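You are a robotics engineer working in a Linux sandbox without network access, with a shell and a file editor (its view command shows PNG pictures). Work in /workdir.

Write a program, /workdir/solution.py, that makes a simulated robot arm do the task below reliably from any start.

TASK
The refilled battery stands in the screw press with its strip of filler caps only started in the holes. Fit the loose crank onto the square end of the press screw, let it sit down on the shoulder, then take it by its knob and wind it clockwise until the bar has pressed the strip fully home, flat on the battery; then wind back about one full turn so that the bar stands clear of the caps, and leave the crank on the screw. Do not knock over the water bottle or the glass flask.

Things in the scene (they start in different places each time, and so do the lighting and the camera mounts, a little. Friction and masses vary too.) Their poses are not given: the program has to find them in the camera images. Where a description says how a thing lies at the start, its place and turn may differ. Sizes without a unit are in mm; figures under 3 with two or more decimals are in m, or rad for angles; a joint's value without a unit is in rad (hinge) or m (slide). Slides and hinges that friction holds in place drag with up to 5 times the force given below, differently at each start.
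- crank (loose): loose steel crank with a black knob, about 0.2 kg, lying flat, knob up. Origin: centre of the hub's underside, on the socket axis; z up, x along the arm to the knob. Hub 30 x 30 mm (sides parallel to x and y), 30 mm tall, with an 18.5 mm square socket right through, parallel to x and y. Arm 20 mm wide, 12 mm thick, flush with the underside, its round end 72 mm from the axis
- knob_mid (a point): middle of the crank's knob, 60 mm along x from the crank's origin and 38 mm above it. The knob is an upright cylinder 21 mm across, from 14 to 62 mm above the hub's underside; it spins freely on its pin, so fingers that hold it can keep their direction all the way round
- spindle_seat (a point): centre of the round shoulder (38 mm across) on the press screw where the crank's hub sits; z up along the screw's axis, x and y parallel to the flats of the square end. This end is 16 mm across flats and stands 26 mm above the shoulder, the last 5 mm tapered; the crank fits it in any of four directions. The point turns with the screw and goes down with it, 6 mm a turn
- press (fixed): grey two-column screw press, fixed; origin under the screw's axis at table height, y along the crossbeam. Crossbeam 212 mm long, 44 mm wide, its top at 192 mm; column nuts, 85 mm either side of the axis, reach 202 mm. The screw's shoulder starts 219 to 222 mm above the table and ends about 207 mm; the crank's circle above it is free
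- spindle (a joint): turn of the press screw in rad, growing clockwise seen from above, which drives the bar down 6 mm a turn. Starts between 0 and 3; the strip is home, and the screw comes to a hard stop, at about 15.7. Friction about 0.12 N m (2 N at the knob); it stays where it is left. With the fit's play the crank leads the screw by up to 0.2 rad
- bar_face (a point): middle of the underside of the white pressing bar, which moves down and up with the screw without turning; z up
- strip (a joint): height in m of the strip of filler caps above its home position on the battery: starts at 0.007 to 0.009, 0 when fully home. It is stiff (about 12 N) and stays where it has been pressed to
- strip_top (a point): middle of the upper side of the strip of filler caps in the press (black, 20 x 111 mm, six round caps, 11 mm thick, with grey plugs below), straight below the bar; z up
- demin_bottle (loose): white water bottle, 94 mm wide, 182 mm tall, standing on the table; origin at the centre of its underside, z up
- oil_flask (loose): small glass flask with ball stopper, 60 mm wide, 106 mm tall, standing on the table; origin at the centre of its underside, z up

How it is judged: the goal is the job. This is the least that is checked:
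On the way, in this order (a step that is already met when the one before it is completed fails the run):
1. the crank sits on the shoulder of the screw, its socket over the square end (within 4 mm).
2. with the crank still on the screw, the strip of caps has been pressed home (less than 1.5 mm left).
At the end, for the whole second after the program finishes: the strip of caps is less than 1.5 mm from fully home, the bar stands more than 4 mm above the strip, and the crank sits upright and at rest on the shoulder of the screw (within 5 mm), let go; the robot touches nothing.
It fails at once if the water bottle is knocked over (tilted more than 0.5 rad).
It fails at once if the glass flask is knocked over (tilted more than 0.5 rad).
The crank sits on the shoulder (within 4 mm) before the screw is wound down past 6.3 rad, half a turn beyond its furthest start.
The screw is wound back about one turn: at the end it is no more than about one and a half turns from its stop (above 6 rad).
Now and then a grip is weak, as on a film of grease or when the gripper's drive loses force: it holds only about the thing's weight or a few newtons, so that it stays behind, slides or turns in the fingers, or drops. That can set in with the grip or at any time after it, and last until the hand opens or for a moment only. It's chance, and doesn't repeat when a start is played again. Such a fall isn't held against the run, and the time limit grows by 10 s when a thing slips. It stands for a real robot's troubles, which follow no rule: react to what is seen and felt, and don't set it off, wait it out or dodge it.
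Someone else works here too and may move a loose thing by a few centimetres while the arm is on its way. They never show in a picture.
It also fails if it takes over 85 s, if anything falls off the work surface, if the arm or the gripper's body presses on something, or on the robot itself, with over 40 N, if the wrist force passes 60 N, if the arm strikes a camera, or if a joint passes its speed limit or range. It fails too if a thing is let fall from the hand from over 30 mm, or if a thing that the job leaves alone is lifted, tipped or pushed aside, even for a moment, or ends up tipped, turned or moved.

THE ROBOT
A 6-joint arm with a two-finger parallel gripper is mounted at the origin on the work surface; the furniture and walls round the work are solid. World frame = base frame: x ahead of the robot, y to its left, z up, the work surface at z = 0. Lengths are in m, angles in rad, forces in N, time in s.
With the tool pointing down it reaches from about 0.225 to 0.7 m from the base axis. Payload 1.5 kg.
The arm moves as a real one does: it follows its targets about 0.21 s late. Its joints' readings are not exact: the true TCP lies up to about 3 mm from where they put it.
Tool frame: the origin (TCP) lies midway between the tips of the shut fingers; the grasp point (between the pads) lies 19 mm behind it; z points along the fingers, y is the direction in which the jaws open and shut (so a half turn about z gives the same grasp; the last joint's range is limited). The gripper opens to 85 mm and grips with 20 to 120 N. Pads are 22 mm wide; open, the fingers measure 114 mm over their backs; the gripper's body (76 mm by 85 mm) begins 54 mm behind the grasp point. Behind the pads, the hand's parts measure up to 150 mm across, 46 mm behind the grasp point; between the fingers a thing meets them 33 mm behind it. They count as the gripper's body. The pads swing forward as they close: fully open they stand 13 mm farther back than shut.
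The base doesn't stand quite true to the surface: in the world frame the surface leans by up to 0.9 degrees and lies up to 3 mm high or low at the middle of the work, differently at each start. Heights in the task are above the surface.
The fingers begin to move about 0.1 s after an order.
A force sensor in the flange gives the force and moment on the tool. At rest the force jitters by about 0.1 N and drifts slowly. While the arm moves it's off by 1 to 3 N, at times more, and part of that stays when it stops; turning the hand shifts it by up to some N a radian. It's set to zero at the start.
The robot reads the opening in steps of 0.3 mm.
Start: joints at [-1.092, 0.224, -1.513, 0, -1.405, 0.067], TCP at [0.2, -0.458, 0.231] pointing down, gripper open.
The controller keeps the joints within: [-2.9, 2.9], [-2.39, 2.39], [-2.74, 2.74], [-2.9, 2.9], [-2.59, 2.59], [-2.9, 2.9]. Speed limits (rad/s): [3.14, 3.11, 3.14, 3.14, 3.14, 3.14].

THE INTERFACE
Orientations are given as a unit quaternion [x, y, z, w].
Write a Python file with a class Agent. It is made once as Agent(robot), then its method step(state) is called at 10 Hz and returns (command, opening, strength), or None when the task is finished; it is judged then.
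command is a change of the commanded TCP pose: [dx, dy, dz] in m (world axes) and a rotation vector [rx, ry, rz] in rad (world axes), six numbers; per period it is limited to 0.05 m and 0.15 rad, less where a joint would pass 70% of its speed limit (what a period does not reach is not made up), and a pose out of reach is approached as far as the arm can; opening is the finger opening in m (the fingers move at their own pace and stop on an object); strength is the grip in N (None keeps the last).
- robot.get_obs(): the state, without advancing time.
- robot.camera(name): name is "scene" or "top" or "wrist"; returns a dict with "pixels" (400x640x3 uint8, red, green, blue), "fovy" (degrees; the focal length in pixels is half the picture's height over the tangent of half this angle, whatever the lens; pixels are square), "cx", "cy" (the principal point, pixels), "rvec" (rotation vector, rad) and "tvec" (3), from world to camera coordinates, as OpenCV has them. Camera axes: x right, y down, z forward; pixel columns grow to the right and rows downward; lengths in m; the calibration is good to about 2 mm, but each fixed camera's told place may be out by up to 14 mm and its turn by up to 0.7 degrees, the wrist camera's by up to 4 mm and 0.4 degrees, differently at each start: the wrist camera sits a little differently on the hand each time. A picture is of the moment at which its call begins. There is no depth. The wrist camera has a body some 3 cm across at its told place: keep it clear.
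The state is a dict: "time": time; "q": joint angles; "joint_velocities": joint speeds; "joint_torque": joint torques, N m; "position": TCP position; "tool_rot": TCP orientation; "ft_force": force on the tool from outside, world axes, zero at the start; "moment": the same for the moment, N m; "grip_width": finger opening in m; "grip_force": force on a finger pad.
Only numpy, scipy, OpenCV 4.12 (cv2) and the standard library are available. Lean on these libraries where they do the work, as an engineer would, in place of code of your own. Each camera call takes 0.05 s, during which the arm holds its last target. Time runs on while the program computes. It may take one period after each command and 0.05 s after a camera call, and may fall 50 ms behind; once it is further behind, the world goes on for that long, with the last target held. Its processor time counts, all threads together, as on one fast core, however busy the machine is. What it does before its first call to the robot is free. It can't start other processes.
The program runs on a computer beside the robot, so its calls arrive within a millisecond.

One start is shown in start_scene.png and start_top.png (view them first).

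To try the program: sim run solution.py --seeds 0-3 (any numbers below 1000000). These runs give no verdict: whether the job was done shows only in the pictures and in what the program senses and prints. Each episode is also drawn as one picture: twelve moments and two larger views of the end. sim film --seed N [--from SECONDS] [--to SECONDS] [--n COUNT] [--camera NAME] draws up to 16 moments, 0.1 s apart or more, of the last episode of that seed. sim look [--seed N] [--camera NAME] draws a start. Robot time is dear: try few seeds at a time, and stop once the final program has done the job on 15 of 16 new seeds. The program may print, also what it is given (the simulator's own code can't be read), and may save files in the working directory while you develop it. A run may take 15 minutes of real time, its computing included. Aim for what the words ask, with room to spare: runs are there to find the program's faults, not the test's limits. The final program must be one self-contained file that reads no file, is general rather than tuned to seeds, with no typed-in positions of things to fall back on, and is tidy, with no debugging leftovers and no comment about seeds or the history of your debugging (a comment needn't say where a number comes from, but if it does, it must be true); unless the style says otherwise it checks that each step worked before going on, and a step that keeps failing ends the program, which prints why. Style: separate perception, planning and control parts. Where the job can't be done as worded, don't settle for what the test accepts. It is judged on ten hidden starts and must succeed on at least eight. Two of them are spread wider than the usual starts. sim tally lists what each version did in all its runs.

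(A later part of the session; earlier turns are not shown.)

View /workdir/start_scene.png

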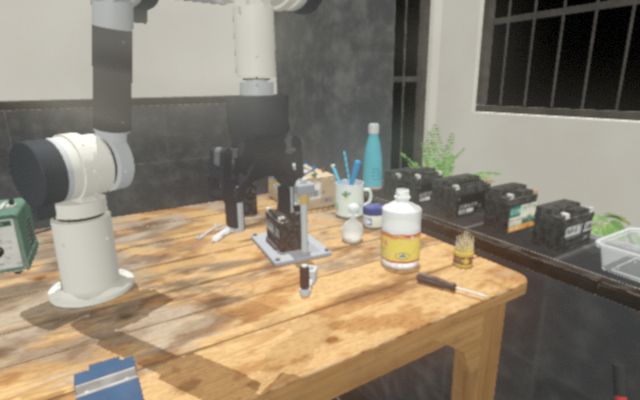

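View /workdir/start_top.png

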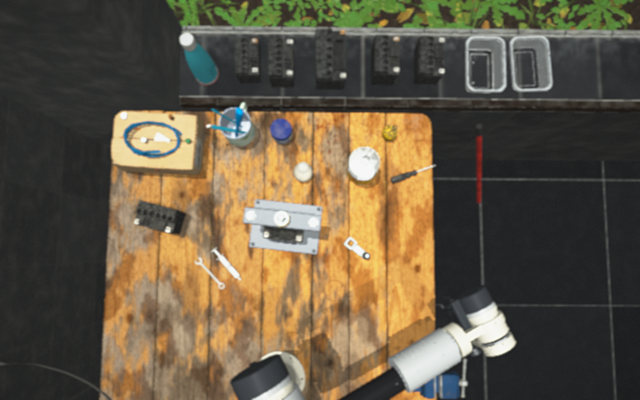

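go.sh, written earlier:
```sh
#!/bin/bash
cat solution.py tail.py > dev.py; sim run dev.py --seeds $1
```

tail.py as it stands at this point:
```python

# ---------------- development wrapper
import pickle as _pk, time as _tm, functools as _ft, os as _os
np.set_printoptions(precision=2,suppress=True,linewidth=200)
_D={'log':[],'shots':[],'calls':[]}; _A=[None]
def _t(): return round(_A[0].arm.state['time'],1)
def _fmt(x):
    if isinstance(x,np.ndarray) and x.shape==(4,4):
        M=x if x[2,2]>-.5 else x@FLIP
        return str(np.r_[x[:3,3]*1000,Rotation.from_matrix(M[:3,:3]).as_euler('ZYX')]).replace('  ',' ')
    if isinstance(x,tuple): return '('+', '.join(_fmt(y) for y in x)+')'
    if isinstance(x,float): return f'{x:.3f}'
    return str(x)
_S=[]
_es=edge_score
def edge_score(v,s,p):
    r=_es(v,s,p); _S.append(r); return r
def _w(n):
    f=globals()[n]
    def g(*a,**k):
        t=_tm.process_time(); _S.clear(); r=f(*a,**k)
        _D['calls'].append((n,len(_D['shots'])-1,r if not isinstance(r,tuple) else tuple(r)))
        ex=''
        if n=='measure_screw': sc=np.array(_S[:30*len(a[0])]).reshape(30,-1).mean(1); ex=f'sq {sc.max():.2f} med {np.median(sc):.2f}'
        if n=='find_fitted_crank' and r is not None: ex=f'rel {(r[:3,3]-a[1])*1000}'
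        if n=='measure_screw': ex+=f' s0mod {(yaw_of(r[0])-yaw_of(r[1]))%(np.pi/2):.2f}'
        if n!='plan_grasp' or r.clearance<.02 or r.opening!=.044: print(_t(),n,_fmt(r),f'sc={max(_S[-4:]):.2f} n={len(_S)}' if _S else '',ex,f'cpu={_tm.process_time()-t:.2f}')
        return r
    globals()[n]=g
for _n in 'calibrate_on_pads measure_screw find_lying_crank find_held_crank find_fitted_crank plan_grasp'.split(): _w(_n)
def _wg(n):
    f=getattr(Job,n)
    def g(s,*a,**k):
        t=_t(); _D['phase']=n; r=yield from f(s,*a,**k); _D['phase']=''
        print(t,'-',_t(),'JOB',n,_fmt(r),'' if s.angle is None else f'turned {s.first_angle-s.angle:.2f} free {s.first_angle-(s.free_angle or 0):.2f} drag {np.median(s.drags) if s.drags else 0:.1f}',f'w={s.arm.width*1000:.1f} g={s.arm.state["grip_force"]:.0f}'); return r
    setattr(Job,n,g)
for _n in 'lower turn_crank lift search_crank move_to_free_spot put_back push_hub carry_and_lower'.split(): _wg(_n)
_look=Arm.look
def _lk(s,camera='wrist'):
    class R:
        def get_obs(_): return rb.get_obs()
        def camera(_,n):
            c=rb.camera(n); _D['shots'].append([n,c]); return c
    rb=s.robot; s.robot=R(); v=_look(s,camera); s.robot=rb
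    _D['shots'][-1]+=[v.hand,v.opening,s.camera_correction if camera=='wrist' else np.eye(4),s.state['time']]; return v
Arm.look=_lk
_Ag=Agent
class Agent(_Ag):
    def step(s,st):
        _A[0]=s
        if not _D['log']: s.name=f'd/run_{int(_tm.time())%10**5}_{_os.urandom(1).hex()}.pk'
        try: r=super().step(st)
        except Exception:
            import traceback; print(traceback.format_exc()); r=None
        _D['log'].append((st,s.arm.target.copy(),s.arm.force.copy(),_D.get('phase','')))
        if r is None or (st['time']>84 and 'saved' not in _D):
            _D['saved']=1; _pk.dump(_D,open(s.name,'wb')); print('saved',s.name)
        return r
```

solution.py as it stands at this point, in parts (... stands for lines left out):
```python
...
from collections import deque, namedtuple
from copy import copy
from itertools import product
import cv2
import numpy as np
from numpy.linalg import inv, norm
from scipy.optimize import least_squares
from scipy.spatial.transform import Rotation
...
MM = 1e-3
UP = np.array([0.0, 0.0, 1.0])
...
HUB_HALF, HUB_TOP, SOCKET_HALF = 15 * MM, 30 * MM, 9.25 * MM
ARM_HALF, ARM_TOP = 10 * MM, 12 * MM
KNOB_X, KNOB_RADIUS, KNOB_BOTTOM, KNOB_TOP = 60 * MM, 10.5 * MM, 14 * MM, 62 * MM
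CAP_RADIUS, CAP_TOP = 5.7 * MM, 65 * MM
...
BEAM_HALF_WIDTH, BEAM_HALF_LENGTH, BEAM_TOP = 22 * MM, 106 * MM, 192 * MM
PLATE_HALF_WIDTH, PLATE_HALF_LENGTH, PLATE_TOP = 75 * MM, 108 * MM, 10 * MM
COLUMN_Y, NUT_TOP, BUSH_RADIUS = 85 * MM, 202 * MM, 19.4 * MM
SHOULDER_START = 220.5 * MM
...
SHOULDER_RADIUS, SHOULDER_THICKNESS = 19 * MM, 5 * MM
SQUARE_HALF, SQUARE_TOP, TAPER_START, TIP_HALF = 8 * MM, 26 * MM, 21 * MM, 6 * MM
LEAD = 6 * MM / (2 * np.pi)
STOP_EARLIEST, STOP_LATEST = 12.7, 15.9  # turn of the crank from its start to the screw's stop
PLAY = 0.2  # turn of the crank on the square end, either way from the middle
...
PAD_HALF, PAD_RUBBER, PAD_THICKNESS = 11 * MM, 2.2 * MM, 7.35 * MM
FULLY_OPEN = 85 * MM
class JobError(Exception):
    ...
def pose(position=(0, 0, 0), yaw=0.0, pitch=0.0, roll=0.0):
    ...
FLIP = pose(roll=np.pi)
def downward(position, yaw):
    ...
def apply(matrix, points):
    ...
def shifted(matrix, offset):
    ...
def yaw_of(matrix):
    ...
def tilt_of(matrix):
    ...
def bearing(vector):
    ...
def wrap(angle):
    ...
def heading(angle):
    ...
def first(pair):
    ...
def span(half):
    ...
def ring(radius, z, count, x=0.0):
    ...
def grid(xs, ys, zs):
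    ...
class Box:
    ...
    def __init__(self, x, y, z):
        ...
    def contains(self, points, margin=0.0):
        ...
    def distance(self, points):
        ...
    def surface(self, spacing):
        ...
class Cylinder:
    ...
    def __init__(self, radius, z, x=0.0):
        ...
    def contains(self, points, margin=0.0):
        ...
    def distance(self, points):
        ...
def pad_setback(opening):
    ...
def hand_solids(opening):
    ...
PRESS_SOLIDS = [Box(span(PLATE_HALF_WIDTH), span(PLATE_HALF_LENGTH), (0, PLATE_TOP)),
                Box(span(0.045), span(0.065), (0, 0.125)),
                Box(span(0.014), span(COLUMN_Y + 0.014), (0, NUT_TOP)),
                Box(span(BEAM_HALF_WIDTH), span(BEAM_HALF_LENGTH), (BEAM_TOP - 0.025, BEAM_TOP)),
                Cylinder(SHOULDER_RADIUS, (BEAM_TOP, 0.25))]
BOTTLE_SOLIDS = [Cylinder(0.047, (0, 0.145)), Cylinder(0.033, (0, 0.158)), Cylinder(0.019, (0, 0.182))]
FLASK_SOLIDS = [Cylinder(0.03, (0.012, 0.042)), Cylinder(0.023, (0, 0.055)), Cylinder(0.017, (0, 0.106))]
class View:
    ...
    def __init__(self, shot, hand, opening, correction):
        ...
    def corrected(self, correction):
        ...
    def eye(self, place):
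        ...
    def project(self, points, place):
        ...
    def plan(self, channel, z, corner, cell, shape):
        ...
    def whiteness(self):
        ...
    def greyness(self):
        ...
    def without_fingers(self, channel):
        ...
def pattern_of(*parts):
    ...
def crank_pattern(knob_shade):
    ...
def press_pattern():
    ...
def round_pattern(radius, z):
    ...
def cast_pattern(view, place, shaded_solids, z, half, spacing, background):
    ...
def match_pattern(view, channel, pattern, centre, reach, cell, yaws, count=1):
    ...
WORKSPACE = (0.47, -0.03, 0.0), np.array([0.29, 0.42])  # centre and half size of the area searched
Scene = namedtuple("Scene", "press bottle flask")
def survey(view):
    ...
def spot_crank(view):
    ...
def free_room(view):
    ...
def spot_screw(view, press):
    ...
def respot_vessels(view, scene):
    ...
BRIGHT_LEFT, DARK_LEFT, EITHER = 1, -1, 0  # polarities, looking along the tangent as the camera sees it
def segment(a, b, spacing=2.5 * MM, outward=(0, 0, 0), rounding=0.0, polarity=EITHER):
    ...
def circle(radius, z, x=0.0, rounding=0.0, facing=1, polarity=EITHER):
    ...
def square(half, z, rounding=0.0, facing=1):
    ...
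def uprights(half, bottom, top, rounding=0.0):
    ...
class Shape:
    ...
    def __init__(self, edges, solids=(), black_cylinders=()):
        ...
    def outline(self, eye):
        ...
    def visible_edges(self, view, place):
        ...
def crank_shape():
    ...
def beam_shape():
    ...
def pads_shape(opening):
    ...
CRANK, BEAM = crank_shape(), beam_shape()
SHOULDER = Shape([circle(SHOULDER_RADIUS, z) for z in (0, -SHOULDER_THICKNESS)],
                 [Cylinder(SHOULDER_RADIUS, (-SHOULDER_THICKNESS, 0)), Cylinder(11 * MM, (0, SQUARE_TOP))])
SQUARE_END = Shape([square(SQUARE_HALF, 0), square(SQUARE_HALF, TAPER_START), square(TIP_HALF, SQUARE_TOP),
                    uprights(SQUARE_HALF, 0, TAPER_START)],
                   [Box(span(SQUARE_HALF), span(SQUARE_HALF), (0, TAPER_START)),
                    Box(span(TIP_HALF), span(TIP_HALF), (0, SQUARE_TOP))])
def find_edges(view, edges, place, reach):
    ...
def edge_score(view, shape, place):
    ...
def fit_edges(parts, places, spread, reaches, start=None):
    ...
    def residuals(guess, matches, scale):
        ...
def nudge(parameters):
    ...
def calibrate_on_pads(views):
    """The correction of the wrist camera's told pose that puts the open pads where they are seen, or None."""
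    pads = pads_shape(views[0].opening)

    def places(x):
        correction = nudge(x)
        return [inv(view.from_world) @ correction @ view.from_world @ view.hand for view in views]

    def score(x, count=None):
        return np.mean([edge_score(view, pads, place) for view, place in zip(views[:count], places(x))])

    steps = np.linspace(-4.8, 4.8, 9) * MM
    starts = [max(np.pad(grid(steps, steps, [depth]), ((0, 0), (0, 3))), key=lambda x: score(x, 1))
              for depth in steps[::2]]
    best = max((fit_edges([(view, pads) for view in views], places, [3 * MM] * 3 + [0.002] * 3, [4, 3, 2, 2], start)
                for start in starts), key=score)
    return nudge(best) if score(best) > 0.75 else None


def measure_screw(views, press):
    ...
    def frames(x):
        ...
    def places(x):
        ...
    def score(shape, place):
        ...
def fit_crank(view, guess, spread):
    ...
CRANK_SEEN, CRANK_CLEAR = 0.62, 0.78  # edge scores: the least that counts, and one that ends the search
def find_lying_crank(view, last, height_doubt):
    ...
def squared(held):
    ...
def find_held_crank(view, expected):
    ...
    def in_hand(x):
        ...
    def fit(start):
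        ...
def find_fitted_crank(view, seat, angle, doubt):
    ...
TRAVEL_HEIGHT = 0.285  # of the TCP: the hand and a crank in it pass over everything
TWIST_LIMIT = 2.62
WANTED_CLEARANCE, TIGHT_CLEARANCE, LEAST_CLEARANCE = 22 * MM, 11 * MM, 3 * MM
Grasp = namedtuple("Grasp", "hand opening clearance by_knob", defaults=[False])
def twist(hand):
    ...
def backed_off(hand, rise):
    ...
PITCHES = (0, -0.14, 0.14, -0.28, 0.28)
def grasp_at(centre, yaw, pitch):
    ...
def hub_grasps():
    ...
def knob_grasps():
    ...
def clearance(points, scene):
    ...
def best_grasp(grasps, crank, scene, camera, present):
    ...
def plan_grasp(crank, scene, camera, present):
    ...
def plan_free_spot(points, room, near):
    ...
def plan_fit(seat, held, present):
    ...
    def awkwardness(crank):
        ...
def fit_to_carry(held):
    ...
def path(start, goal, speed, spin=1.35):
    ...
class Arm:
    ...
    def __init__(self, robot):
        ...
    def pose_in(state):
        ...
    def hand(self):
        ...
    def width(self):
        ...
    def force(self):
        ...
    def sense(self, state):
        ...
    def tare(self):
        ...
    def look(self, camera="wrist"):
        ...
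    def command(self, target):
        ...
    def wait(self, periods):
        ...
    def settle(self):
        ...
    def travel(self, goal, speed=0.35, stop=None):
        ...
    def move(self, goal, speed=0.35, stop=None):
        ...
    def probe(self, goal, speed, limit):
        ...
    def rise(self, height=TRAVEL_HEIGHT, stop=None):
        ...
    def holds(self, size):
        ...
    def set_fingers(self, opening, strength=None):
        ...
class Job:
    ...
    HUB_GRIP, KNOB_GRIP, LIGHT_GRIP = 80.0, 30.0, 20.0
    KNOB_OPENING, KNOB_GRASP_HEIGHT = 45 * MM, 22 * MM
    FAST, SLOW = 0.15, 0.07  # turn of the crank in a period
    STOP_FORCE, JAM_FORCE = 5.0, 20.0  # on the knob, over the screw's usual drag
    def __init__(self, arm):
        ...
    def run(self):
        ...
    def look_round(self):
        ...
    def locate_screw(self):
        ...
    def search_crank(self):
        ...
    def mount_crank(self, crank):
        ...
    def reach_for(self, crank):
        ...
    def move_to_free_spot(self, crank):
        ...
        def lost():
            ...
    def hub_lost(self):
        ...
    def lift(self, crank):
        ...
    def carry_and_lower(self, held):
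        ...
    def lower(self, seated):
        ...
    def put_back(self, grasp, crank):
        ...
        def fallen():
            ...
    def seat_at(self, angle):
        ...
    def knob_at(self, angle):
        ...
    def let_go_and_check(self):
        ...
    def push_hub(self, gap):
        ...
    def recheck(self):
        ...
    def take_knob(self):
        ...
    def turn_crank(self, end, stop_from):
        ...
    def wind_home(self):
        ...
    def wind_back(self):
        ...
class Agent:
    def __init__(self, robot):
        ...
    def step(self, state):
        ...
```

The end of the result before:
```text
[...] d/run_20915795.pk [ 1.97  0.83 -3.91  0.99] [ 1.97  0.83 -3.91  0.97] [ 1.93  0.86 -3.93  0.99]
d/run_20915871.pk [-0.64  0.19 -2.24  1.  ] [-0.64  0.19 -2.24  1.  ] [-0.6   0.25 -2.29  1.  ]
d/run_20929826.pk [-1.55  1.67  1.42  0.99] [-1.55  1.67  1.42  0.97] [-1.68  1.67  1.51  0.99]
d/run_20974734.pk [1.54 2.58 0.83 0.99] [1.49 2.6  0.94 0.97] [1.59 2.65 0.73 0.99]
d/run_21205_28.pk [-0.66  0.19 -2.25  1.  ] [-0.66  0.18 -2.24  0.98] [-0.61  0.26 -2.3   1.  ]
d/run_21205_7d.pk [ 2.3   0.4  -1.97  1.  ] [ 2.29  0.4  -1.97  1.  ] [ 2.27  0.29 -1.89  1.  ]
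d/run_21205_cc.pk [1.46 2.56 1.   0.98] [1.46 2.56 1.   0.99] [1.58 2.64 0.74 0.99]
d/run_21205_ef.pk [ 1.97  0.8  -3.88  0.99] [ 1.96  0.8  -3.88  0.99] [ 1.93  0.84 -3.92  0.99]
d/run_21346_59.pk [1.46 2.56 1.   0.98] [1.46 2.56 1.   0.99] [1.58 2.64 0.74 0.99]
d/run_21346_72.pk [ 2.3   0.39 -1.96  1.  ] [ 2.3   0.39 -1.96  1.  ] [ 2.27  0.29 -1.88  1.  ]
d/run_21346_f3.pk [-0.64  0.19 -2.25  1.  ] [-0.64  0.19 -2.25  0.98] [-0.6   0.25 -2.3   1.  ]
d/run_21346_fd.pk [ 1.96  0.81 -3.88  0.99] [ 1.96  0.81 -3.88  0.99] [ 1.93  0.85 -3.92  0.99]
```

```bash
cd /workdir; sed -i 's/if score(best) > 0.75 else/if score(best) > 0.85 else/' solution.py; sed -i "s/'calibrate_on_pads measure_screw/'measure_screw/; s/ push_hub carry_and_lower/ push_hub/" tail.py;  ./go.sh 6,14,16,21,22,29 | grep -v "drawn\|printed"
```

```text
seed 6: ran (42.78 s, 1.03 s of it while the program computed)
  peaks (forces smoothed over 0.04 s; joint_speed as a share of its limit): {'wrist_N': 28.36, 'joint_speed': 0.4}
    4.4 measure_screw ([472.4  22.52 -2.  -0.07  0.   0. ], [472.4  22.52 218.69 -0.53  0.   0. ], True) sc=0.89 n=62 sq 0.86 med 0.49 s0mod 0.46 cpu=0.20
    6.5 find_lying_crank [ 425.48 -195.32  -1.99  -0.42  0.   0. ] sc=0.91 n=1  cpu=0.12
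    8.2 find_lying_crank [ 425.95 -194.93  -0.81  -0.41  0.   0. ] sc=0.86 n=1  cpu=0.10
    11.3 find_held_crank [-4.57 0.  8.58 -0.  -0.03 -0. ] sc=0.78 n=1  cpu=0.06
    10.1 - 11.3 JOB lift [-4.57 0.  8.58 -0.  -0.03 -0. ]  w=28.5 g=79
    13.8 find_held_crank [-4.63 0.  8.63 -0.  -0.03 -0. ] sc=0.76 n=1  cpu=0.06
    13.8 - 16.4 JOB lower 0.001 turned 0.00 free -0.53 drag 0.0 w=28.5 g=81
    17.6 find_fitted_crank [471.97 22.55 220.32 -0.55  0.11 -0.02] sc=0.83 n=26 rel [-0.43  0.04  1.63] cpu=0.22
    20.3 - 33.6 JOB turn_crank stopped turned 15.34 free 14.37 drag 3.2 w=20.1 g=32
    33.6 - 39.4 JOB turn_crank done turned 7.72 free 8.05 drag 3.2 w=20.1 g=32
    40.6 find_fitted_crank [472.39 22.41 211.74 -2.05  0.02 -0.02] sc=0.87 n=26 rel [-0.01 -0.11  0.42] cpu=0.20
    saved d/run_21633_60.pk
seed 14: ran (48.44 s, 1.19 s of it while the program computed)
  peaks (forces smoothed over 0.04 s; joint_speed as a share of its limit): {'wrist_N': 21.29, 'joint_speed': 0.43}
    4.6 measure_screw ([497.77 116.28 -8.69  0.22  0.   0. ], [497.77 116.28 214.64  0.4  0.   0. ], True) sc=0.86 n=62 sq 0.75 med 0.50 s0mod 1.39 cpu=0.23
    4.6 plan_grasp ([594.19 -97.22  8.31 -2.36  0.14 -0. ], 0.038, 0.023, False)   cpu=0.02
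    7.4 find_lying_crank [ 593.55 -115.94  -8.32  2.38  0.   0. ] sc=0.92 n=1  cpu=0.11
    7.4 plan_grasp ([ 589.64 -112.22  -0.23  2.38  -0.14  -0. ], 0.044, 0.016, False)   cpu=0.03
    12.8 find_lying_crank [ 592.61 -114.32  -2.89  2.37  0.   0. ] sc=0.84 n=1  cpu=0.10
    12.8 plan_grasp ([ 588.72 -110.57  5.21  2.37  -0.14  -0. ], 0.044, 0.017, False)   cpu=0.02
    16.0 find_held_crank [-6.96 0.  8.39 0.  -0.17 -0. ] sc=0.82 n=1  cpu=0.05
    14.8 - 16.0 JOB lift [-6.96 0.  8.39 0.  -0.17 -0. ]  w=28.5 g=81
    18.8 find_held_crank [-6.94 0.  8.18 0.  -0.17 -0. ] sc=0.86 n=1  cpu=0.06
    18.8 - 21.4 JOB lower 0.001 turned 0.00 free 1.97 drag 0.0 w=28.5 g=83
    22.8 find_fitted_crank [496.86 117.69 211.83  1.96 -0.01  0.02] sc=0.62 n=29 rel [-0.9   1.42 -2.81] cpu=0.37
    25.8 - 39.5 JOB turn_crank stopped turned 15.70 free 14.90 drag 3.3 w=20.1 g=32
    39.5 - 45.2 JOB turn_crank done turned 8.25 free 8.59 drag 3.2 w=20.1 g=32
    46.4 find_fitted_crank [497.61 115.95 206.99 -0.05 -0.  -0.02] sc=0.81 n=26 rel [-0.16 -0.33  0.22] cpu=0.18
    saved d/run_21633_56.pk
seed 16: ran (50.17 s, 1.07 s of it while the program computed)
  peaks (forces smoothed over 0.04 s; joint_speed as a share of its limit): {'wrist_N': 16.7, 'joint_speed': 0.43}; upsets: ['crank was moved 20 mm at 8.9 s']
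    4.5 measure_screw ([482.84 108.05 -5.12 -0.09  0.   0. ], [482.84 108.05 218.29 -0.22  0.   0. ], True) sc=0.87 n=62 sq 0.75 med 0.45 s0mod 0.13 cpu=0.21
    7.0 find_lying_crank [ 585.51 -215.72  -4.93  2.86  0.   0. ] sc=0.93 n=1  cpu=0.10
    7.0 plan_grasp ([ 586.86 -214.66  12.06  1.28  -0.14  -0. ], 0.038, 0.021, False)   cpu=0.02
    9.9 find_lying_crank [ 606.25 -218.57  -0.81  2.85  0.   0. ] sc=0.86 n=1  cpu=0.09
    9.9 plan_grasp ([ 608.  -216.21  17.88  1.28  -0.28  -0. ], 0.038, 0.017, False)   cpu=0.02
    12.5 find_lying_crank [ 605.95 -218.53  -1.42  2.85  0.   0. ] sc=0.82 n=1  cpu=0.10
    12.5 plan_grasp ([ 607.69 -216.17  17.27  1.28  -0.28  -0. ], 0.038, 0.017, False)   cpu=0.02
    15.8 find_held_crank [-6.95 0.  17.31 -1.57 0.  0.3 ] sc=0.88 n=1  cpu=0.05
    14.6 - 15.8 JOB lift [-6.95 0.  17.31 -1.57 0.  0.3 ]  w=28.1 g=80
    18.9 find_held_crank [-6.9  0.  17.31 -1.57 0.  0.3 ] sc=0.83 n=1  cpu=0.05
    18.9 - 21.5 JOB lower 0.002 turned 0.00 free 2.92 drag 0.0 w=28.1 g=82
    23.2 find_fitted_crank [484.3 107.59 219.34  2.92  0.01  0.02] sc=0.88 n=26 rel [ 1.46 -0.45  1.05] cpu=0.20
    25.6 - 41.0 JOB turn_crank stopped turned 16.91 free 16.10 drag 2.9 w=20.1 g=31
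    41.0 - 46.7 JOB turn_crank done turned 9.48 free 9.76 drag 3.1 w=20.1 g=31
    48.0 find_fitted_crank [482.6 108.01 211.15 -0.32  0.  -0.03] sc=0.89 n=26 rel [-0.24 -0.03  1.91] cpu=0.19
    saved d/run_21633_34.pk
seed 21: ran (41.32 s, 1.07 s of it while the program computed)
  peaks (forces smoothed over 0.04 s; joint_speed as a share of its limit): {'wrist_N': 19.35, 'joint_speed': 0.4}
    4.5 measure_screw ([551.31 -5.85 -4.86 -0.24  0.   0. ], [551.31 -5.85 214.94  0.02  0.   0. ], True) sc=0.91 n=62 sq 0.72 med 0.49 s0mod 1.31 cpu=0.20
    4.5 plan_grasp ([ 552.33 -178.29  12.14  -2.09  0.14  -0. ], 0.038, 0.032, False)   cpu=0.02
    7.0 find_lying_crank [ 535.74 -192.55  -4.71  -0.56  0.   0. ] sc=0.92 n=1  cpu=0.10
    7.0 plan_grasp ([ 534.89 -192.02  10.79  -2.13  0.   0. ], 0.038, 0.029, False)   cpu=0.01
    8.7 find_lying_crank [ 535.97 -192.03  -1.57  -0.56  0.   0. ] sc=0.88 n=1  cpu=0.10
    8.7 plan_grasp ([ 535.12 -191.5  13.93  -2.13  0.   -0. ], 0.038, 0.029, False)   cpu=0.01
    11.7 find_held_crank [-0.64 -0.  16.84 -1.57 0.  -0. ] sc=0.83 n=1  cpu=0.06
    10.6 - 11.7 JOB lift [-0.64 -0.  16.84 -1.57 0.  -0. ]  w=28.1 g=79
    14.1 find_held_crank [-0.94 -0.  17.06 -1.57 0.  0. ] sc=0.80 n=1  cpu=0.05
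    14.1 - 16.7 JOB lower 0.001 turned 0.00 free 0.02 drag 0.0 w=28.1 g=81
    18.3 find_fitted_crank [551.2  -7.27 216.03  0.03  0.03 -0. ] sc=0.90 n=26 rel [-0.12 -1.43  1.09] cpu=0.19
    20.7 - 32.2 JOB turn_crank stopped turned 14.20 free 13.23 drag 3.1 w=20.1 g=30
    32.2 - 38.0 JOB turn_crank done turned 6.57 free 6.91 drag 3.1 w=20.1 g=31
    39.2 find_fitted_crank [550.89 -6.31 209.2  -0.31  0.02 -0.01] sc=0.88 n=26 rel [-0.43 -0.46  0.53] cpu=0.20
    saved d/run_21633_b7.pk
seed 22: ran (44.97 s, 1.12 s of it while the program computed)
  peaks (forces smoothed over 0.04 s; joint_speed as a share of its limit): {'wrist_N': 27.88, 'joint_speed': 0.4}
    4.4 measure_screw ([444.78 85.97 -7.89  0.1  0.   0. ], [444.78 85.97 214.93 -0.06  0.   0. ], True) sc=0.93 n=62 sq 0.77 med 0.47 s0mod 0.15 cpu=0.20
    4.4 plan_grasp ([434.01 -90.13  7.61 -1.44  0.  -0. ], 0.038, 0.029, False)   cpu=0.01
    6.5 find_lying_crank [435.89 -88.59 -7.75  0.08  0.   0. ] sc=0.87 n=1  cpu=0.10
    6.5 plan_grasp ([434.89 -88.67  7.75 -1.49  0.  -0. ], 0.038, 0.029, False)   cpu=0.01
    8.3 find_lying_crank [436.16 -87.57 -4.44  0.08  0.   0. ] sc=0.90 n=1  cpu=0.09
    8.3 plan_grasp ([435.17 -87.65 11.06 -1.49  0.  -0. ], 0.038, 0.028, False)   cpu=0.01
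    11.3 find_held_crank [-1.55 0.  17.11 -1.57 0.  0.02] sc=0.83 n=1  cpu=0.05
    10.2 - 11.3 JOB lift [-1.55 0.  17.11 -1.57 0.  0.02]  w=28.1 g=80
    13.5 find_held_crank [-1.47 0.  16.8 -1.57 0.  0.02] sc=0.81 n=1  cpu=0.06
    13.5 - 16.2 JOB lower 0.002 turned 0.00 free -0.06 drag 0.0 w=28.1 g=82
    17.8 find_fitted_crank [445.44 84.35 216.46 -0.05  0.02  0. ] sc=0.88 n=26 rel [ 0.66 -1.62  1.53] cpu=0.22
    20.2 - 35.9 JOB turn_crank stopped turned 17.04 free 16.13 drag 3.2 w=20.1 g=31
    35.9 - 41.7 JOB turn_crank done turned 9.47 free 9.74 drag 3.2 w=20.1 g=32
    42.9 find_fitted_crank [444.88 85.44 207.02  2.98 -0.  -0. ] sc=0.88 n=26 rel [ 0.1  -0.53  1.13] cpu=0.20
    saved d/run_21695_e9.pk
seed 29: ran (45.11 s, 1.16 s of it while the program computed)
  peaks (forces smoothed over 0.04 s; joint_speed as a share of its limit): {'wrist_N': 20.51, 'joint_speed': 0.4}
    4.2 measure_screw ([512.26 -52.91 -7.02 -0.14  0.   0. ], [512.26 -52.91 217.07 -0.2  0.   0. ], True) sc=0.95 n=62 sq 0.75 med 0.44 s0mod 0.06 cpu=0.20
    4.2 plan_grasp ([ 515.81 -210.99  9.98  -1.44  0.14  -0. ], 0.038, 0.032, False)   cpu=0.02
    6.1 find_lying_crank [ 518.51 -216.95  -6.69  -3.03  0.   0. ] sc=0.92 n=1  cpu=0.09
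    6.1 plan_grasp ([ 519.35 -215.45  10.3  -1.46  0.14  -0. ], 0.038, 0.036, False)   cpu=0.01
    8.0 find_lying_crank [ 519.49 -216.57  -1.19  -3.02  0.   0. ] sc=0.87 n=2  cpu=0.13
    8.0 plan_grasp ([ 520.32 -215.06  15.8  -1.45  0.14  -0. ], 0.038, 0.036, False)   cpu=0.01
    11.0 find_held_crank [ 2.32 0.  18.55 1.57 0.  0.13] sc=0.86 n=1  cpu=0.05
    9.9 - 11.0 JOB lift [ 2.32 0.  18.55 1.57 0.  0.13]  w=28.1 g=79
    13.6 find_held_crank [ 2.47 0.  18.68 1.57 0.  0.14] sc=0.82 n=1  cpu=0.06
    13.6 - 16.3 JOB lower 0.000 turned 0.00 free 2.94 drag 0.0 w=28.1 g=82
    17.9 find_fitted_crank [513.21 -54.32 218.03  2.94  0.   0. ] sc=0.87 n=26 rel [ 0.95 -1.42  0.96] cpu=0.22
    20.4 - 36.0 JOB turn_crank stopped turned 17.06 free 16.11 drag 3.1 w=20.1 g=31
    36.0 - 41.8 JOB turn_crank done turned 9.45 free 9.75 drag 3.1 w=20.1 g=31
    43.0 find_fitted_crank [512.04 -53.69 208.69 -0.26  0.01 -0.01] sc=0.88 n=26 rel [-0.22 -0.78  0.65] cpu=0.19
    saved d/run_21698_29.pk
6 run
```

```bash
cd /workdir && sed -n 1,450p solution.py
```

```bash
cd /workdir && sed -n 451,860p solution.py
```

```bash
cd /workdir && sed -n 861,1400p solution.py; cat tail.py go.sh
```

```text
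"""Fit a loose crank on a screw press, wind the press home, and wind it back one turn.

The file has three parts: perception (poses from pictures), planning (grasps that keep clear
of things) and control (arm motion, force feedback and the order of the job).
Lengths are in m, angles in rad, forces in N. A pose is a 4x4 matrix.
"""
from collections import deque, namedtuple
from copy import copy
from itertools import product

import cv2
import numpy as np
from numpy.linalg import inv, norm
from scipy.optimize import least_squares
from scipy.spatial.transform import Rotation

cv2.setNumThreads(1)

MM = 1e-3
UP = np.array([0.0, 0.0, 1.0])

# The crank, in its own frame.
HUB_HALF, HUB_TOP, SOCKET_HALF = 15 * MM, 30 * MM, 9.25 * MM
ARM_HALF, ARM_TOP = 10 * MM, 12 * MM
KNOB_X, KNOB_RADIUS, KNOB_BOTTOM, KNOB_TOP = 60 * MM, 10.5 * MM, 14 * MM, 62 * MM
CAP_RADIUS, CAP_TOP = 5.7 * MM, 65 * MM

# The press, in a frame on the table under the screw.
BEAM_HALF_WIDTH, BEAM_HALF_LENGTH, BEAM_TOP = 22 * MM, 106 * MM, 192 * MM
PLATE_HALF_WIDTH, PLATE_HALF_LENGTH, PLATE_TOP = 75 * MM, 108 * MM, 10 * MM
COLUMN_Y, NUT_TOP, BUSH_RADIUS = 85 * MM, 202 * MM, 19.4 * MM
SHOULDER_START = 220.5 * MM

# The screw, in the seat frame on its shoulder.
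SHOULDER_RADIUS, SHOULDER_THICKNESS = 19 * MM, 5 * MM
SQUARE_HALF, SQUARE_TOP, TAPER_START, TIP_HALF = 8 * MM, 26 * MM, 21 * MM, 6 * MM
LEAD = 6 * MM / (2 * np.pi)
STOP_EARLIEST, STOP_LATEST = 12.7, 15.9  # turn of the crank from its start to the screw's stop
PLAY = 0.2  # turn of the crank on the square end, either way from the middle

# The hand, in the tool frame.
PAD_HALF, PAD_RUBBER, PAD_THICKNESS = 11 * MM, 2.2 * MM, 7.35 * MM
FULLY_OPEN = 85 * MM


class JobError(Exception):
    """A step has kept failing; the message says which."""


# ======================================================================================
# Geometry
# ======================================================================================

def pose(position=(0, 0, 0), yaw=0.0, pitch=0.0, roll=0.0):
    matrix = np.eye(4)
    matrix[:3, :3] = Rotation.from_euler("ZYX", [yaw, pitch, roll]).as_matrix()
    matrix[:3, 3] = position
    return matrix


FLIP = pose(roll=np.pi)


def downward(position, yaw):
    return pose(position, yaw) @ FLIP


def apply(matrix, points):
    return np.asarray(points) @ matrix[:3, :3].T + matrix[:3, 3]


def shifted(matrix, offset):
    return pose(offset) @ matrix


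def yaw_of(matrix):
    return np.arctan2(matrix[1, 0], matrix[0, 0])


def tilt_of(matrix):
    return np.arccos(np.clip(matrix[2, 2], -1, 1))


def bearing(vector):
    return np.arctan2(vector[1], vector[0])


def wrap(angle):
    return (angle + np.pi) % (2 * np.pi) - np.pi


def heading(angle):
    return np.array([np.cos(angle), np.sin(angle), 0.0])


def first(pair):
    return pair[0]


def span(half):
    return -half, half


def ring(radius, z, count, x=0.0):
    angles = np.linspace(0, 2 * np.pi, count, endpoint=False)
    return np.c_[x + radius * np.cos(angles), radius * np.sin(angles), np.full(count, z)]


def grid(xs, ys, zs):
    return np.stack(np.meshgrid(xs, ys, zs, indexing="ij"), axis=-1).reshape(-1, 3).astype(float)


class Box:
    """A solid block along its frame's axes."""

    def __init__(self, x, y, z):
        self.low, self.high = np.array([x, y, z], float).T

    def contains(self, points, margin=0.0):
        return ((points > self.low - margin) & (points < self.high + margin)).all(axis=-1)

    def distance(self, points):
        out = np.maximum(self.low - points, points - self.high)
        return norm(np.maximum(out, 0), axis=-1) + np.minimum(out.max(axis=-1), 0)

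    def surface(self, spacing):
        counts = np.ceil((self.high - self.low) / spacing).astype(int) + 1
        points = grid(*map(np.linspace, self.low, self.high, counts))
        return points[~self.contains(points, -1e-6)]


class Cylinder:
    """A solid upright cylinder."""

    def __init__(self, radius, z, x=0.0):
        self.radius, self.z, self.centre = radius, z, np.array([x, 0.0])

    def contains(self, points, margin=0.0):
        return self.distance(points) < margin

    def distance(self, points):
        side = np.hypot(points[..., 0] - self.centre[0], points[..., 1]) - self.radius
        end = np.maximum(self.z[0] - points[..., 2], points[..., 2] - self.z[1])
        return np.hypot(np.maximum(side, 0), np.maximum(end, 0)) + np.minimum(np.maximum(side, end), 0)


def pad_setback(opening):
    """How far behind the TCP the fingertips stand: each pad swings on a link 57.5 mm long."""
    return 0.0572 - np.sqrt(0.0575 ** 2 - (opening / 2 - 0.0058) ** 2)


def hand_solids(opening):
    """The fingers, their links and the gripper's body, in the tool frame."""
    pad, tip, knuckle = opening / 2, -pad_setback(opening), 0.062 + 0.15 * opening
    slices = [(PAD_HALF, pad, pad + 0.008, tip - 0.012, tip),
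              (PAD_HALF, pad, pad + 0.015, tip - 0.038, tip - 0.012),
              (0.014, pad, pad + 0.025, tip - 0.046, tip - 0.038),
              (0.018, pad, pad + 0.033, -0.07, tip - 0.046),
              (0.018, 0.6 * pad, (pad + 0.033 + knuckle) / 2, -0.085, -0.07),
              (0.014, 0, knuckle, -0.112, -0.085)]
    return [Box(span(0.038), span(0.043), (-0.23, -0.092))] + [
        Box(span(half), sorted((side * inner, side * outer)), (back, front))
        for half, inner, outer, back, front in slices for side in (-1, 1)]


PRESS_SOLIDS = [Box(span(PLATE_HALF_WIDTH), span(PLATE_HALF_LENGTH), (0, PLATE_TOP)),
                Box(span(0.045), span(0.065), (0, 0.125)),
                Box(span(0.014), span(COLUMN_Y + 0.014), (0, NUT_TOP)),
                Box(span(BEAM_HALF_WIDTH), span(BEAM_HALF_LENGTH), (BEAM_TOP - 0.025, BEAM_TOP)),
                Cylinder(SHOULDER_RADIUS, (BEAM_TOP, 0.25))]
BOTTLE_SOLIDS = [Cylinder(0.047, (0, 0.145)), Cylinder(0.033, (0, 0.158)), Cylinder(0.019, (0, 0.182))]
FLASK_SOLIDS = [Cylinder(0.03, (0.012, 0.042)), Cylinder(0.023, (0, 0.055)), Cylinder(0.017, (0, 0.106))]


# ======================================================================================
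# Perception: rough places, by correlating patterns of shades
# ======================================================================================

class View:
    """A picture with its camera's pose, and the hand's pose and opening when it was taken."""

    def __init__(self, shot, hand, opening, correction):
        self.pixels = shot["pixels"].astype(np.float32)
        self.smooth = cv2.GaussianBlur(self.pixels, (0, 0), 0.6)
        focal = self.pixels.shape[0] / 2 / np.tan(np.radians(shot["fovy"]) / 2)
        self.intrinsics = np.array([[focal, 0, shot["cx"]], [0, focal, shot["cy"]], [0, 0, 1]])
        told = pose(np.ravel(shot["tvec"]))
        told[:3, :3] = Rotation.from_rotvec(np.ravel(shot["rvec"])).as_matrix()
        self.from_world = correction @ told
        self.hand, self.opening = hand, opening

    def corrected(self, correction):
        view = copy(self)
        view.from_world = correction @ self.from_world
        return view

    def eye(self, place):
        """The camera's position in the frame of the given pose."""
        return inv(self.from_world @ place)[:3, 3]

    def project(self, points, place):
        image = apply(self.from_world @ place, points) @ self.intrinsics.T
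        return image[:, :2] / image[:, 2:]

    def plan(self, channel, z, corner, cell, shape):
        """The channel resampled on a level grid at height z, indexed [x, y]."""
        to_world = np.array([[0, cell, corner[0]], [cell, 0, corner[1]], [0, 0, z], [0, 0, 1]])
        homography = self.intrinsics @ self.from_world[:3] @ to_world
        return cv2.warpPerspective(channel, homography, (int(shape[1]), int(shape[0])),
                                   flags=cv2.INTER_LINEAR | cv2.WARP_INVERSE_MAP)

    def whiteness(self):
        return self.pixels.min(axis=2) / 255

    def greyness(self):
        """About 1 on white and grey things, 0 on wood and brass, -1 on black, in light or shade."""
        red, blue = self.pixels[..., 0], self.pixels[..., 2]
        grey = np.clip((blue / (red + 1) - 0.55) / 0.4, 0, 1)
        light = np.maximum(red, blue)
        dark = np.clip((0.34 - light / np.percentile(light[::4, ::4], 80)) / 0.1, 0, 1)
        return grey * (1 - dark) - dark

    def without_fingers(self, channel):
        """The channel of a wrist view with zero where the fingers and their links are."""
        for solid in hand_solids(self.opening)[1:]:
            corners = np.rint(self.project(solid.surface(1), self.hand)).astype(np.int32)
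            cv2.fillConvexPoly(channel, cv2.convexHull(corners), 0)
        return channel


def pattern_of(*parts):
    """Points on and round a thing, and the shade expected at each."""
    return (np.vstack([points for points, _ in parts]),
            np.concatenate([np.full(len(points), float(shade)) for points, shade in parts]))


def crank_pattern(knob_shade):
    rim = grid([-12, -6, 0, 6, 12], [-12, -6, 0, 6, 12], [30])
    rim = rim[np.abs(rim[:, :2]).max(axis=1) == 12]
    beside = np.vstack([grid([-12, -4, 4, 12], [-22, 22], [12]), grid([-22], [-12, -4, 4, 12], [12]),
                        grid([26, 34, 42], [-17, 17], [12]), grid([54, 66], [-21, 21], [12]),
                        grid([83], [-8, 0, 8], [12])])
    return pattern_of((rim * MM, 1), (grid([22, 28, 34, 40], [-5, 0, 5], [12]) * MM, 1),
                      (beside * MM, 0), (grid([-3, 3], [-3, 3], [12]) * MM, 0.2),
                      (ring(9 * MM, KNOB_TOP, 12, KNOB_X), knob_shade), (ring(1.5 * MM, KNOB_TOP, 4, KNOB_X), 1))


def press_pattern():
    along = np.linspace(-98, 98, 11)
    return pattern_of((grid([-16, 16], along, [192]) * MM, 1), (grid([-66, 66], along, [10]) * MM, 1),
                      (grid([-45, 45], [-98, 98], [10]) * MM, 1), (grid([-85, 85], along, [10]) * MM, 0),
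                      (grid([-65, -45, 45, 65], [-118, 118], [10]) * MM, 0))


def round_pattern(radius, z):
    return pattern_of((ring(0.8 * radius, z, 16), 1), (ring(0.4 * radius, z, 8), 1),
                      (ring(radius + 12 * MM, z, 24), 0))


def cast_pattern(view, place, shaded_solids, z, half, spacing, background):
    """The pattern of an upright thing as this view would show it near the given place.

    Each solid comes with its shade, or with NaN where the shade is not known.
    """
    steps = np.arange(-half, half + spacing / 2, spacing)
    points = grid(steps, steps, [z])
    rays = view.eye(place) - points
    heights = np.arange(0.26, 0, -1.5 * MM) - z
    samples = points[:, None] + (rays / rays[:, 2:])[:, None] * heights[:, None]
    shades, nearest = np.full(len(points), float(background)), np.full(len(points), len(heights))
    for solid, shade in shaded_solids:
        inside = solid.contains(samples)
        front = inside.any(axis=1) & (inside.argmax(axis=1) < nearest)
        shades[front], nearest[front] = shade, inside.argmax(axis=1)[front]
    known = ~np.isnan(shades)
    return points[known], shades[known]


def match_pattern(view, channel, pattern, centre, reach, cell, yaws, count=1):
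    """The best (correlation, pose) pairs for a thing standing level with a centre and within reach of it."""
    points, shades = pattern
    weights = (shades - shades.mean()) / norm(shades - shades.mean())
    border = int(norm(points[:, :2], axis=1).max() / cell) + 2
    low = np.asarray(centre[:2]) - reach
    shape = np.ceil(np.full(2, 2.0) * reach / cell).astype(int) + 1
    plans = {z: cv2.GaussianBlur(view.plan(channel, centre[2] + z, low - border * cell, cell, shape + 2 * border),
                                 (0, 0), 0.5) for z in set(points[:, 2])}
    best, best_yaw = np.full(shape, -1.0), np.zeros(shape)
    for yaw in yaws:
        shifts = np.rint(apply(pose(yaw=yaw), points)[:, :2] / cell).astype(int) + border
        total, squares, agreement = np.zeros((3, *shape), np.float32)
        for (i, j), z, weight in zip(shifts, points[:, 2], weights):
            patch = plans[z][i:i + shape[0], j:j + shape[1]]
            cv2.accumulate(patch, total)
            cv2.accumulateSquare(patch, squares)
            cv2.scaleAdd(patch, weight, agreement, agreement)
        score = agreement / np.sqrt(np.maximum(squares - total ** 2 / len(points), 0) + 0.004 * len(points))
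        best_yaw[score > best] = yaw
        best = np.maximum(best, score)
    found, apart = [], int(25 * MM / cell)
    for _ in range(count):
        i, j = np.unravel_index(best.argmax(), best.shape)
        found.append((best[i, j], pose((low[0] + i * cell, low[1] + j * cell, centre[2]), best_yaw[i, j])))
        best[max(i - apart, 0):i + apart + 1, max(j - apart, 0):j + apart + 1] = -1
    return found


WORKSPACE = (0.47, -0.03, 0.0), np.array([0.29, 0.42])  # centre and half size of the area searched
Scene = namedtuple("Scene", "press bottle flask")


def survey(view):
    """Rough poses of the press, the bottle and the flask in the top view."""
    white = view.whiteness()
    searches = {"press": (view.greyness(), press_pattern(), 5 * MM, np.arange(-np.pi / 2, np.pi / 2, 0.07)),
                "bottle": (white, round_pattern(0.047, 0.09), 3 * MM, [0]),
                "flask": (white, round_pattern(0.03, 0.04), 3 * MM, [0])}
    found = {}
    for name, (channel, pattern, cell, yaws) in searches.items():
        score, found[name] = match_pattern(view, channel, pattern, *WORKSPACE, cell, yaws)[0]
        if score < 0.6:
            raise JobError(f"the {name} is not to be seen in the top view")
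    return Scene(**found)


def spot_crank(view):
    """Rough pose of the upright crank in the top view, or None."""
    score, crank = match_pattern(view, view.whiteness(), crank_pattern(0.1), *WORKSPACE, 2.5 * MM,
                                 np.arange(0, 2 * np.pi, np.pi / 24))[0]
    return crank if score > 0.72 else None


def free_room(view):
    """Points on the table, and how far each is from the nearest thing that is not bare wood in the top view."""
    (centre, reach), cell = WORKSPACE, 4 * MM
    low, shape = np.array(centre[:2]) - reach - 0.1, np.rint(2 * (reach + 0.1) / cell).astype(int)
    channels = view.greyness(), view.whiteness(), view.pixels.max(axis=2)
    grey, white, light = (view.plan(channel, 0.0, low, cell, shape) for channel in channels)
    things = (grey > 0.95) | ((grey > 0.7) & (white > 1.25 * np.median(white))) | (light < 0.45 * np.median(light))
    room = cv2.distanceTransform(np.pad(~things, 1).astype(np.uint8), cv2.DIST_L2, 5)[1:-1, 1:-1] * cell
    return grid(low[0] + cell * np.arange(shape[0]), low[1] + cell * np.arange(shape[1]), [0]), room.ravel()


def spot_screw(view, press):
    """(correlation, pose) of the press, brought within a few mm by a wrist view of its brass bush."""
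    solids = [(Cylinder(SHOULDER_RADIUS, (SHOULDER_START - SHOULDER_THICKNESS, SHOULDER_START)), 1),
              (Cylinder(10 * MM, (BEAM_TOP, SHOULDER_START + SQUARE_TOP)), 1),
              (Cylinder(BUSH_RADIUS, (BEAM_TOP, BEAM_TOP + 5 * MM)), 0), (PRESS_SOLIDS[3], 1)]
    pattern = cast_pattern(view, press, solids, 0.2, 0.03, 2 * MM, np.nan)
    return match_pattern(view, view.greyness(), pattern, press[:3, 3], 0.045, 1 * MM, [yaw_of(press)])[0]


def respot_vessels(view, scene):
    """The scene with the bottle and the flask put where a wrist view shows them, if it does."""
    label = Cylinder(0.05, (0, 0.095))
    vessels = {"bottle": ([(label, np.nan)] + [(solid, 1) for solid in BOTTLE_SOLIDS], 0.13, 0.07, 7 * MM),
               "flask": ([(solid, 1) for solid in FLASK_SOLIDS], 0.05, 0.055, 5 * MM)}
    grey = view.greyness()
    for name, (solids, z, half, spacing) in vessels.items():
        place = getattr(scene, name)
        column, row = view.project([(0, 0, z)], place)[0]
        if 30 < column < 610 and 20 < row < 280:
            pattern = cast_pattern(view, place, solids, z, half, spacing, 0)
            score, place = match_pattern(view, grey, pattern, place[:3, 3], 0.05, 2 * MM, [0])[0]
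            if score > 0.7:
                scene = scene._replace(**{name: place})
    return scene


# ======================================================================================
# Perception: exact poses, by fitting the edges of known shapes
# ======================================================================================

# An edge has a row for each of its points: position (3), tangent (3), the way from the centre of its
# rounding out to the middle of the rounding (3, zero for a sharp edge), and its polarity.
BRIGHT_LEFT, DARK_LEFT, EITHER = 1, -1, 0  # polarities, looking along the tangent as the camera sees it


def segment(a, b, spacing=2.5 * MM, outward=(0, 0, 0), rounding=0.0, polarity=EITHER):
    """A straight edge between two corners, these left out."""
    a, b, outward = np.array([a, b, outward], float)
    count = max(int(norm(b - a) / spacing), 2)
    points = a + np.outer((np.arange(count) + 1) / (count + 1), b - a) - rounding * outward
    rest = np.r_[(b - a) / norm(b - a), rounding * outward / np.sqrt(2), polarity]
    return np.c_[points, np.tile(rest, (count, 1))]


def circle(radius, z, x=0.0, rounding=0.0, facing=1, polarity=EITHER):
    """The upper (facing 1) or lower (facing -1) rim of an upright cylinder; from above, its inside is to the left."""
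    radial = ring(1, 0, int(2 * np.pi * radius / (2 * MM)))
    outward = rounding * (radial + facing * UP)
    return np.c_[radius * radial + (x, 0, z) - outward, np.cross(UP, radial), outward / np.sqrt(2),
                 np.full(len(radial), polarity)]


def square(half, z, rounding=0.0, facing=1):
    """The rim of a square face that looks up (facing 1) or down (facing -1)."""
    end = half - 4 * rounding
    sides = [heading(quarter * np.pi / 2) for quarter in range(4)]
    return np.vstack([segment(half * side + z * UP - end * along, half * side + z * UP + end * along,
                              outward=side + facing * UP, rounding=rounding)
                      for side, along in zip(sides, np.roll(sides, 1, axis=0))])


def uprights(half, bottom, top, rounding=0.0):
    return np.vstack([segment((x * half, y * half, bottom), (x * half, y * half, top),
                              outward=(x, y, 0), rounding=rounding) for x in span(1) for y in span(1)])


class Shape:
    """The edges of a thing, the solids that may hide them, and its black cylinders, whose sides show as edges."""

    def __init__(self, edges, solids=(), black_cylinders=()):
        self.edges, self.solids, self.black_cylinders = np.vstack(edges), solids, black_cylinders

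    def outline(self, eye):
        """Points, tangents and polarities of the edges, where a camera at the given place sees them."""
        edges = [self.edges]
        for cylinder in self.black_cylinders:
            right = np.cross(UP, eye - (*cylinder.centre, 0))[:2]
            for polarity, offset in ((DARK_LEFT, right), (BRIGHT_LEFT, -right)):
                side = cylinder.centre + offset * cylinder.radius / norm(offset)
                edges.append(segment(*[(*side, z) for z in cylinder.z], polarity=polarity))
        points, tangents, outward, polarities = np.hsplit(np.vstack(edges), [3, 6, 9])
        across = np.cross(tangents, eye - points)
        across /= norm(across, axis=1, keepdims=True)
        lean, radius = np.sum(across * outward, axis=1, keepdims=True), norm(outward, axis=1, keepdims=True)
        on_outline = np.abs(lean) > 0.65 * radius
        points = points + np.where(on_outline, np.sign(lean) * radius * across, outward)
        return np.c_[points, tangents, polarities][(on_outline | (radius < 2 * MM)).ravel()]

    def visible_edges(self, view, place):
        eye = view.eye(place)
        edges = self.outline(eye)
        if not self.solids:
            return edges
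        rays = eye - edges[:, :3]
        rays /= norm(rays, axis=1, keepdims=True)
        samples = edges[:, None, :3] + rays[:, None] * np.geomspace(1.5 * MM, 0.09, 24)[:, None]
        hidden = np.abs(np.sum(rays * edges[:, 3:6], axis=1)) > 0.97
        for solid in self.solids:
            hidden |= solid.contains(samples, -0.2 * MM).any(axis=1)
        to_hand = inv(view.hand) @ place
        points, eye = apply(to_hand, edges[:, :3]), apply(to_hand, eye)
        depths = np.minimum(np.arange(-0.101, 0, 4 * MM), points[:, 2:] - 1 * MM)
        samples = eye + (points - eye)[:, None] * ((depths - eye[2]) / (points[:, 2:] - eye[2]))[..., None]
        for solid in hand_solids(view.opening):
            hidden |= solid.contains(samples, 0.5 * MM).any(axis=1)
        return edges[~hidden]
```

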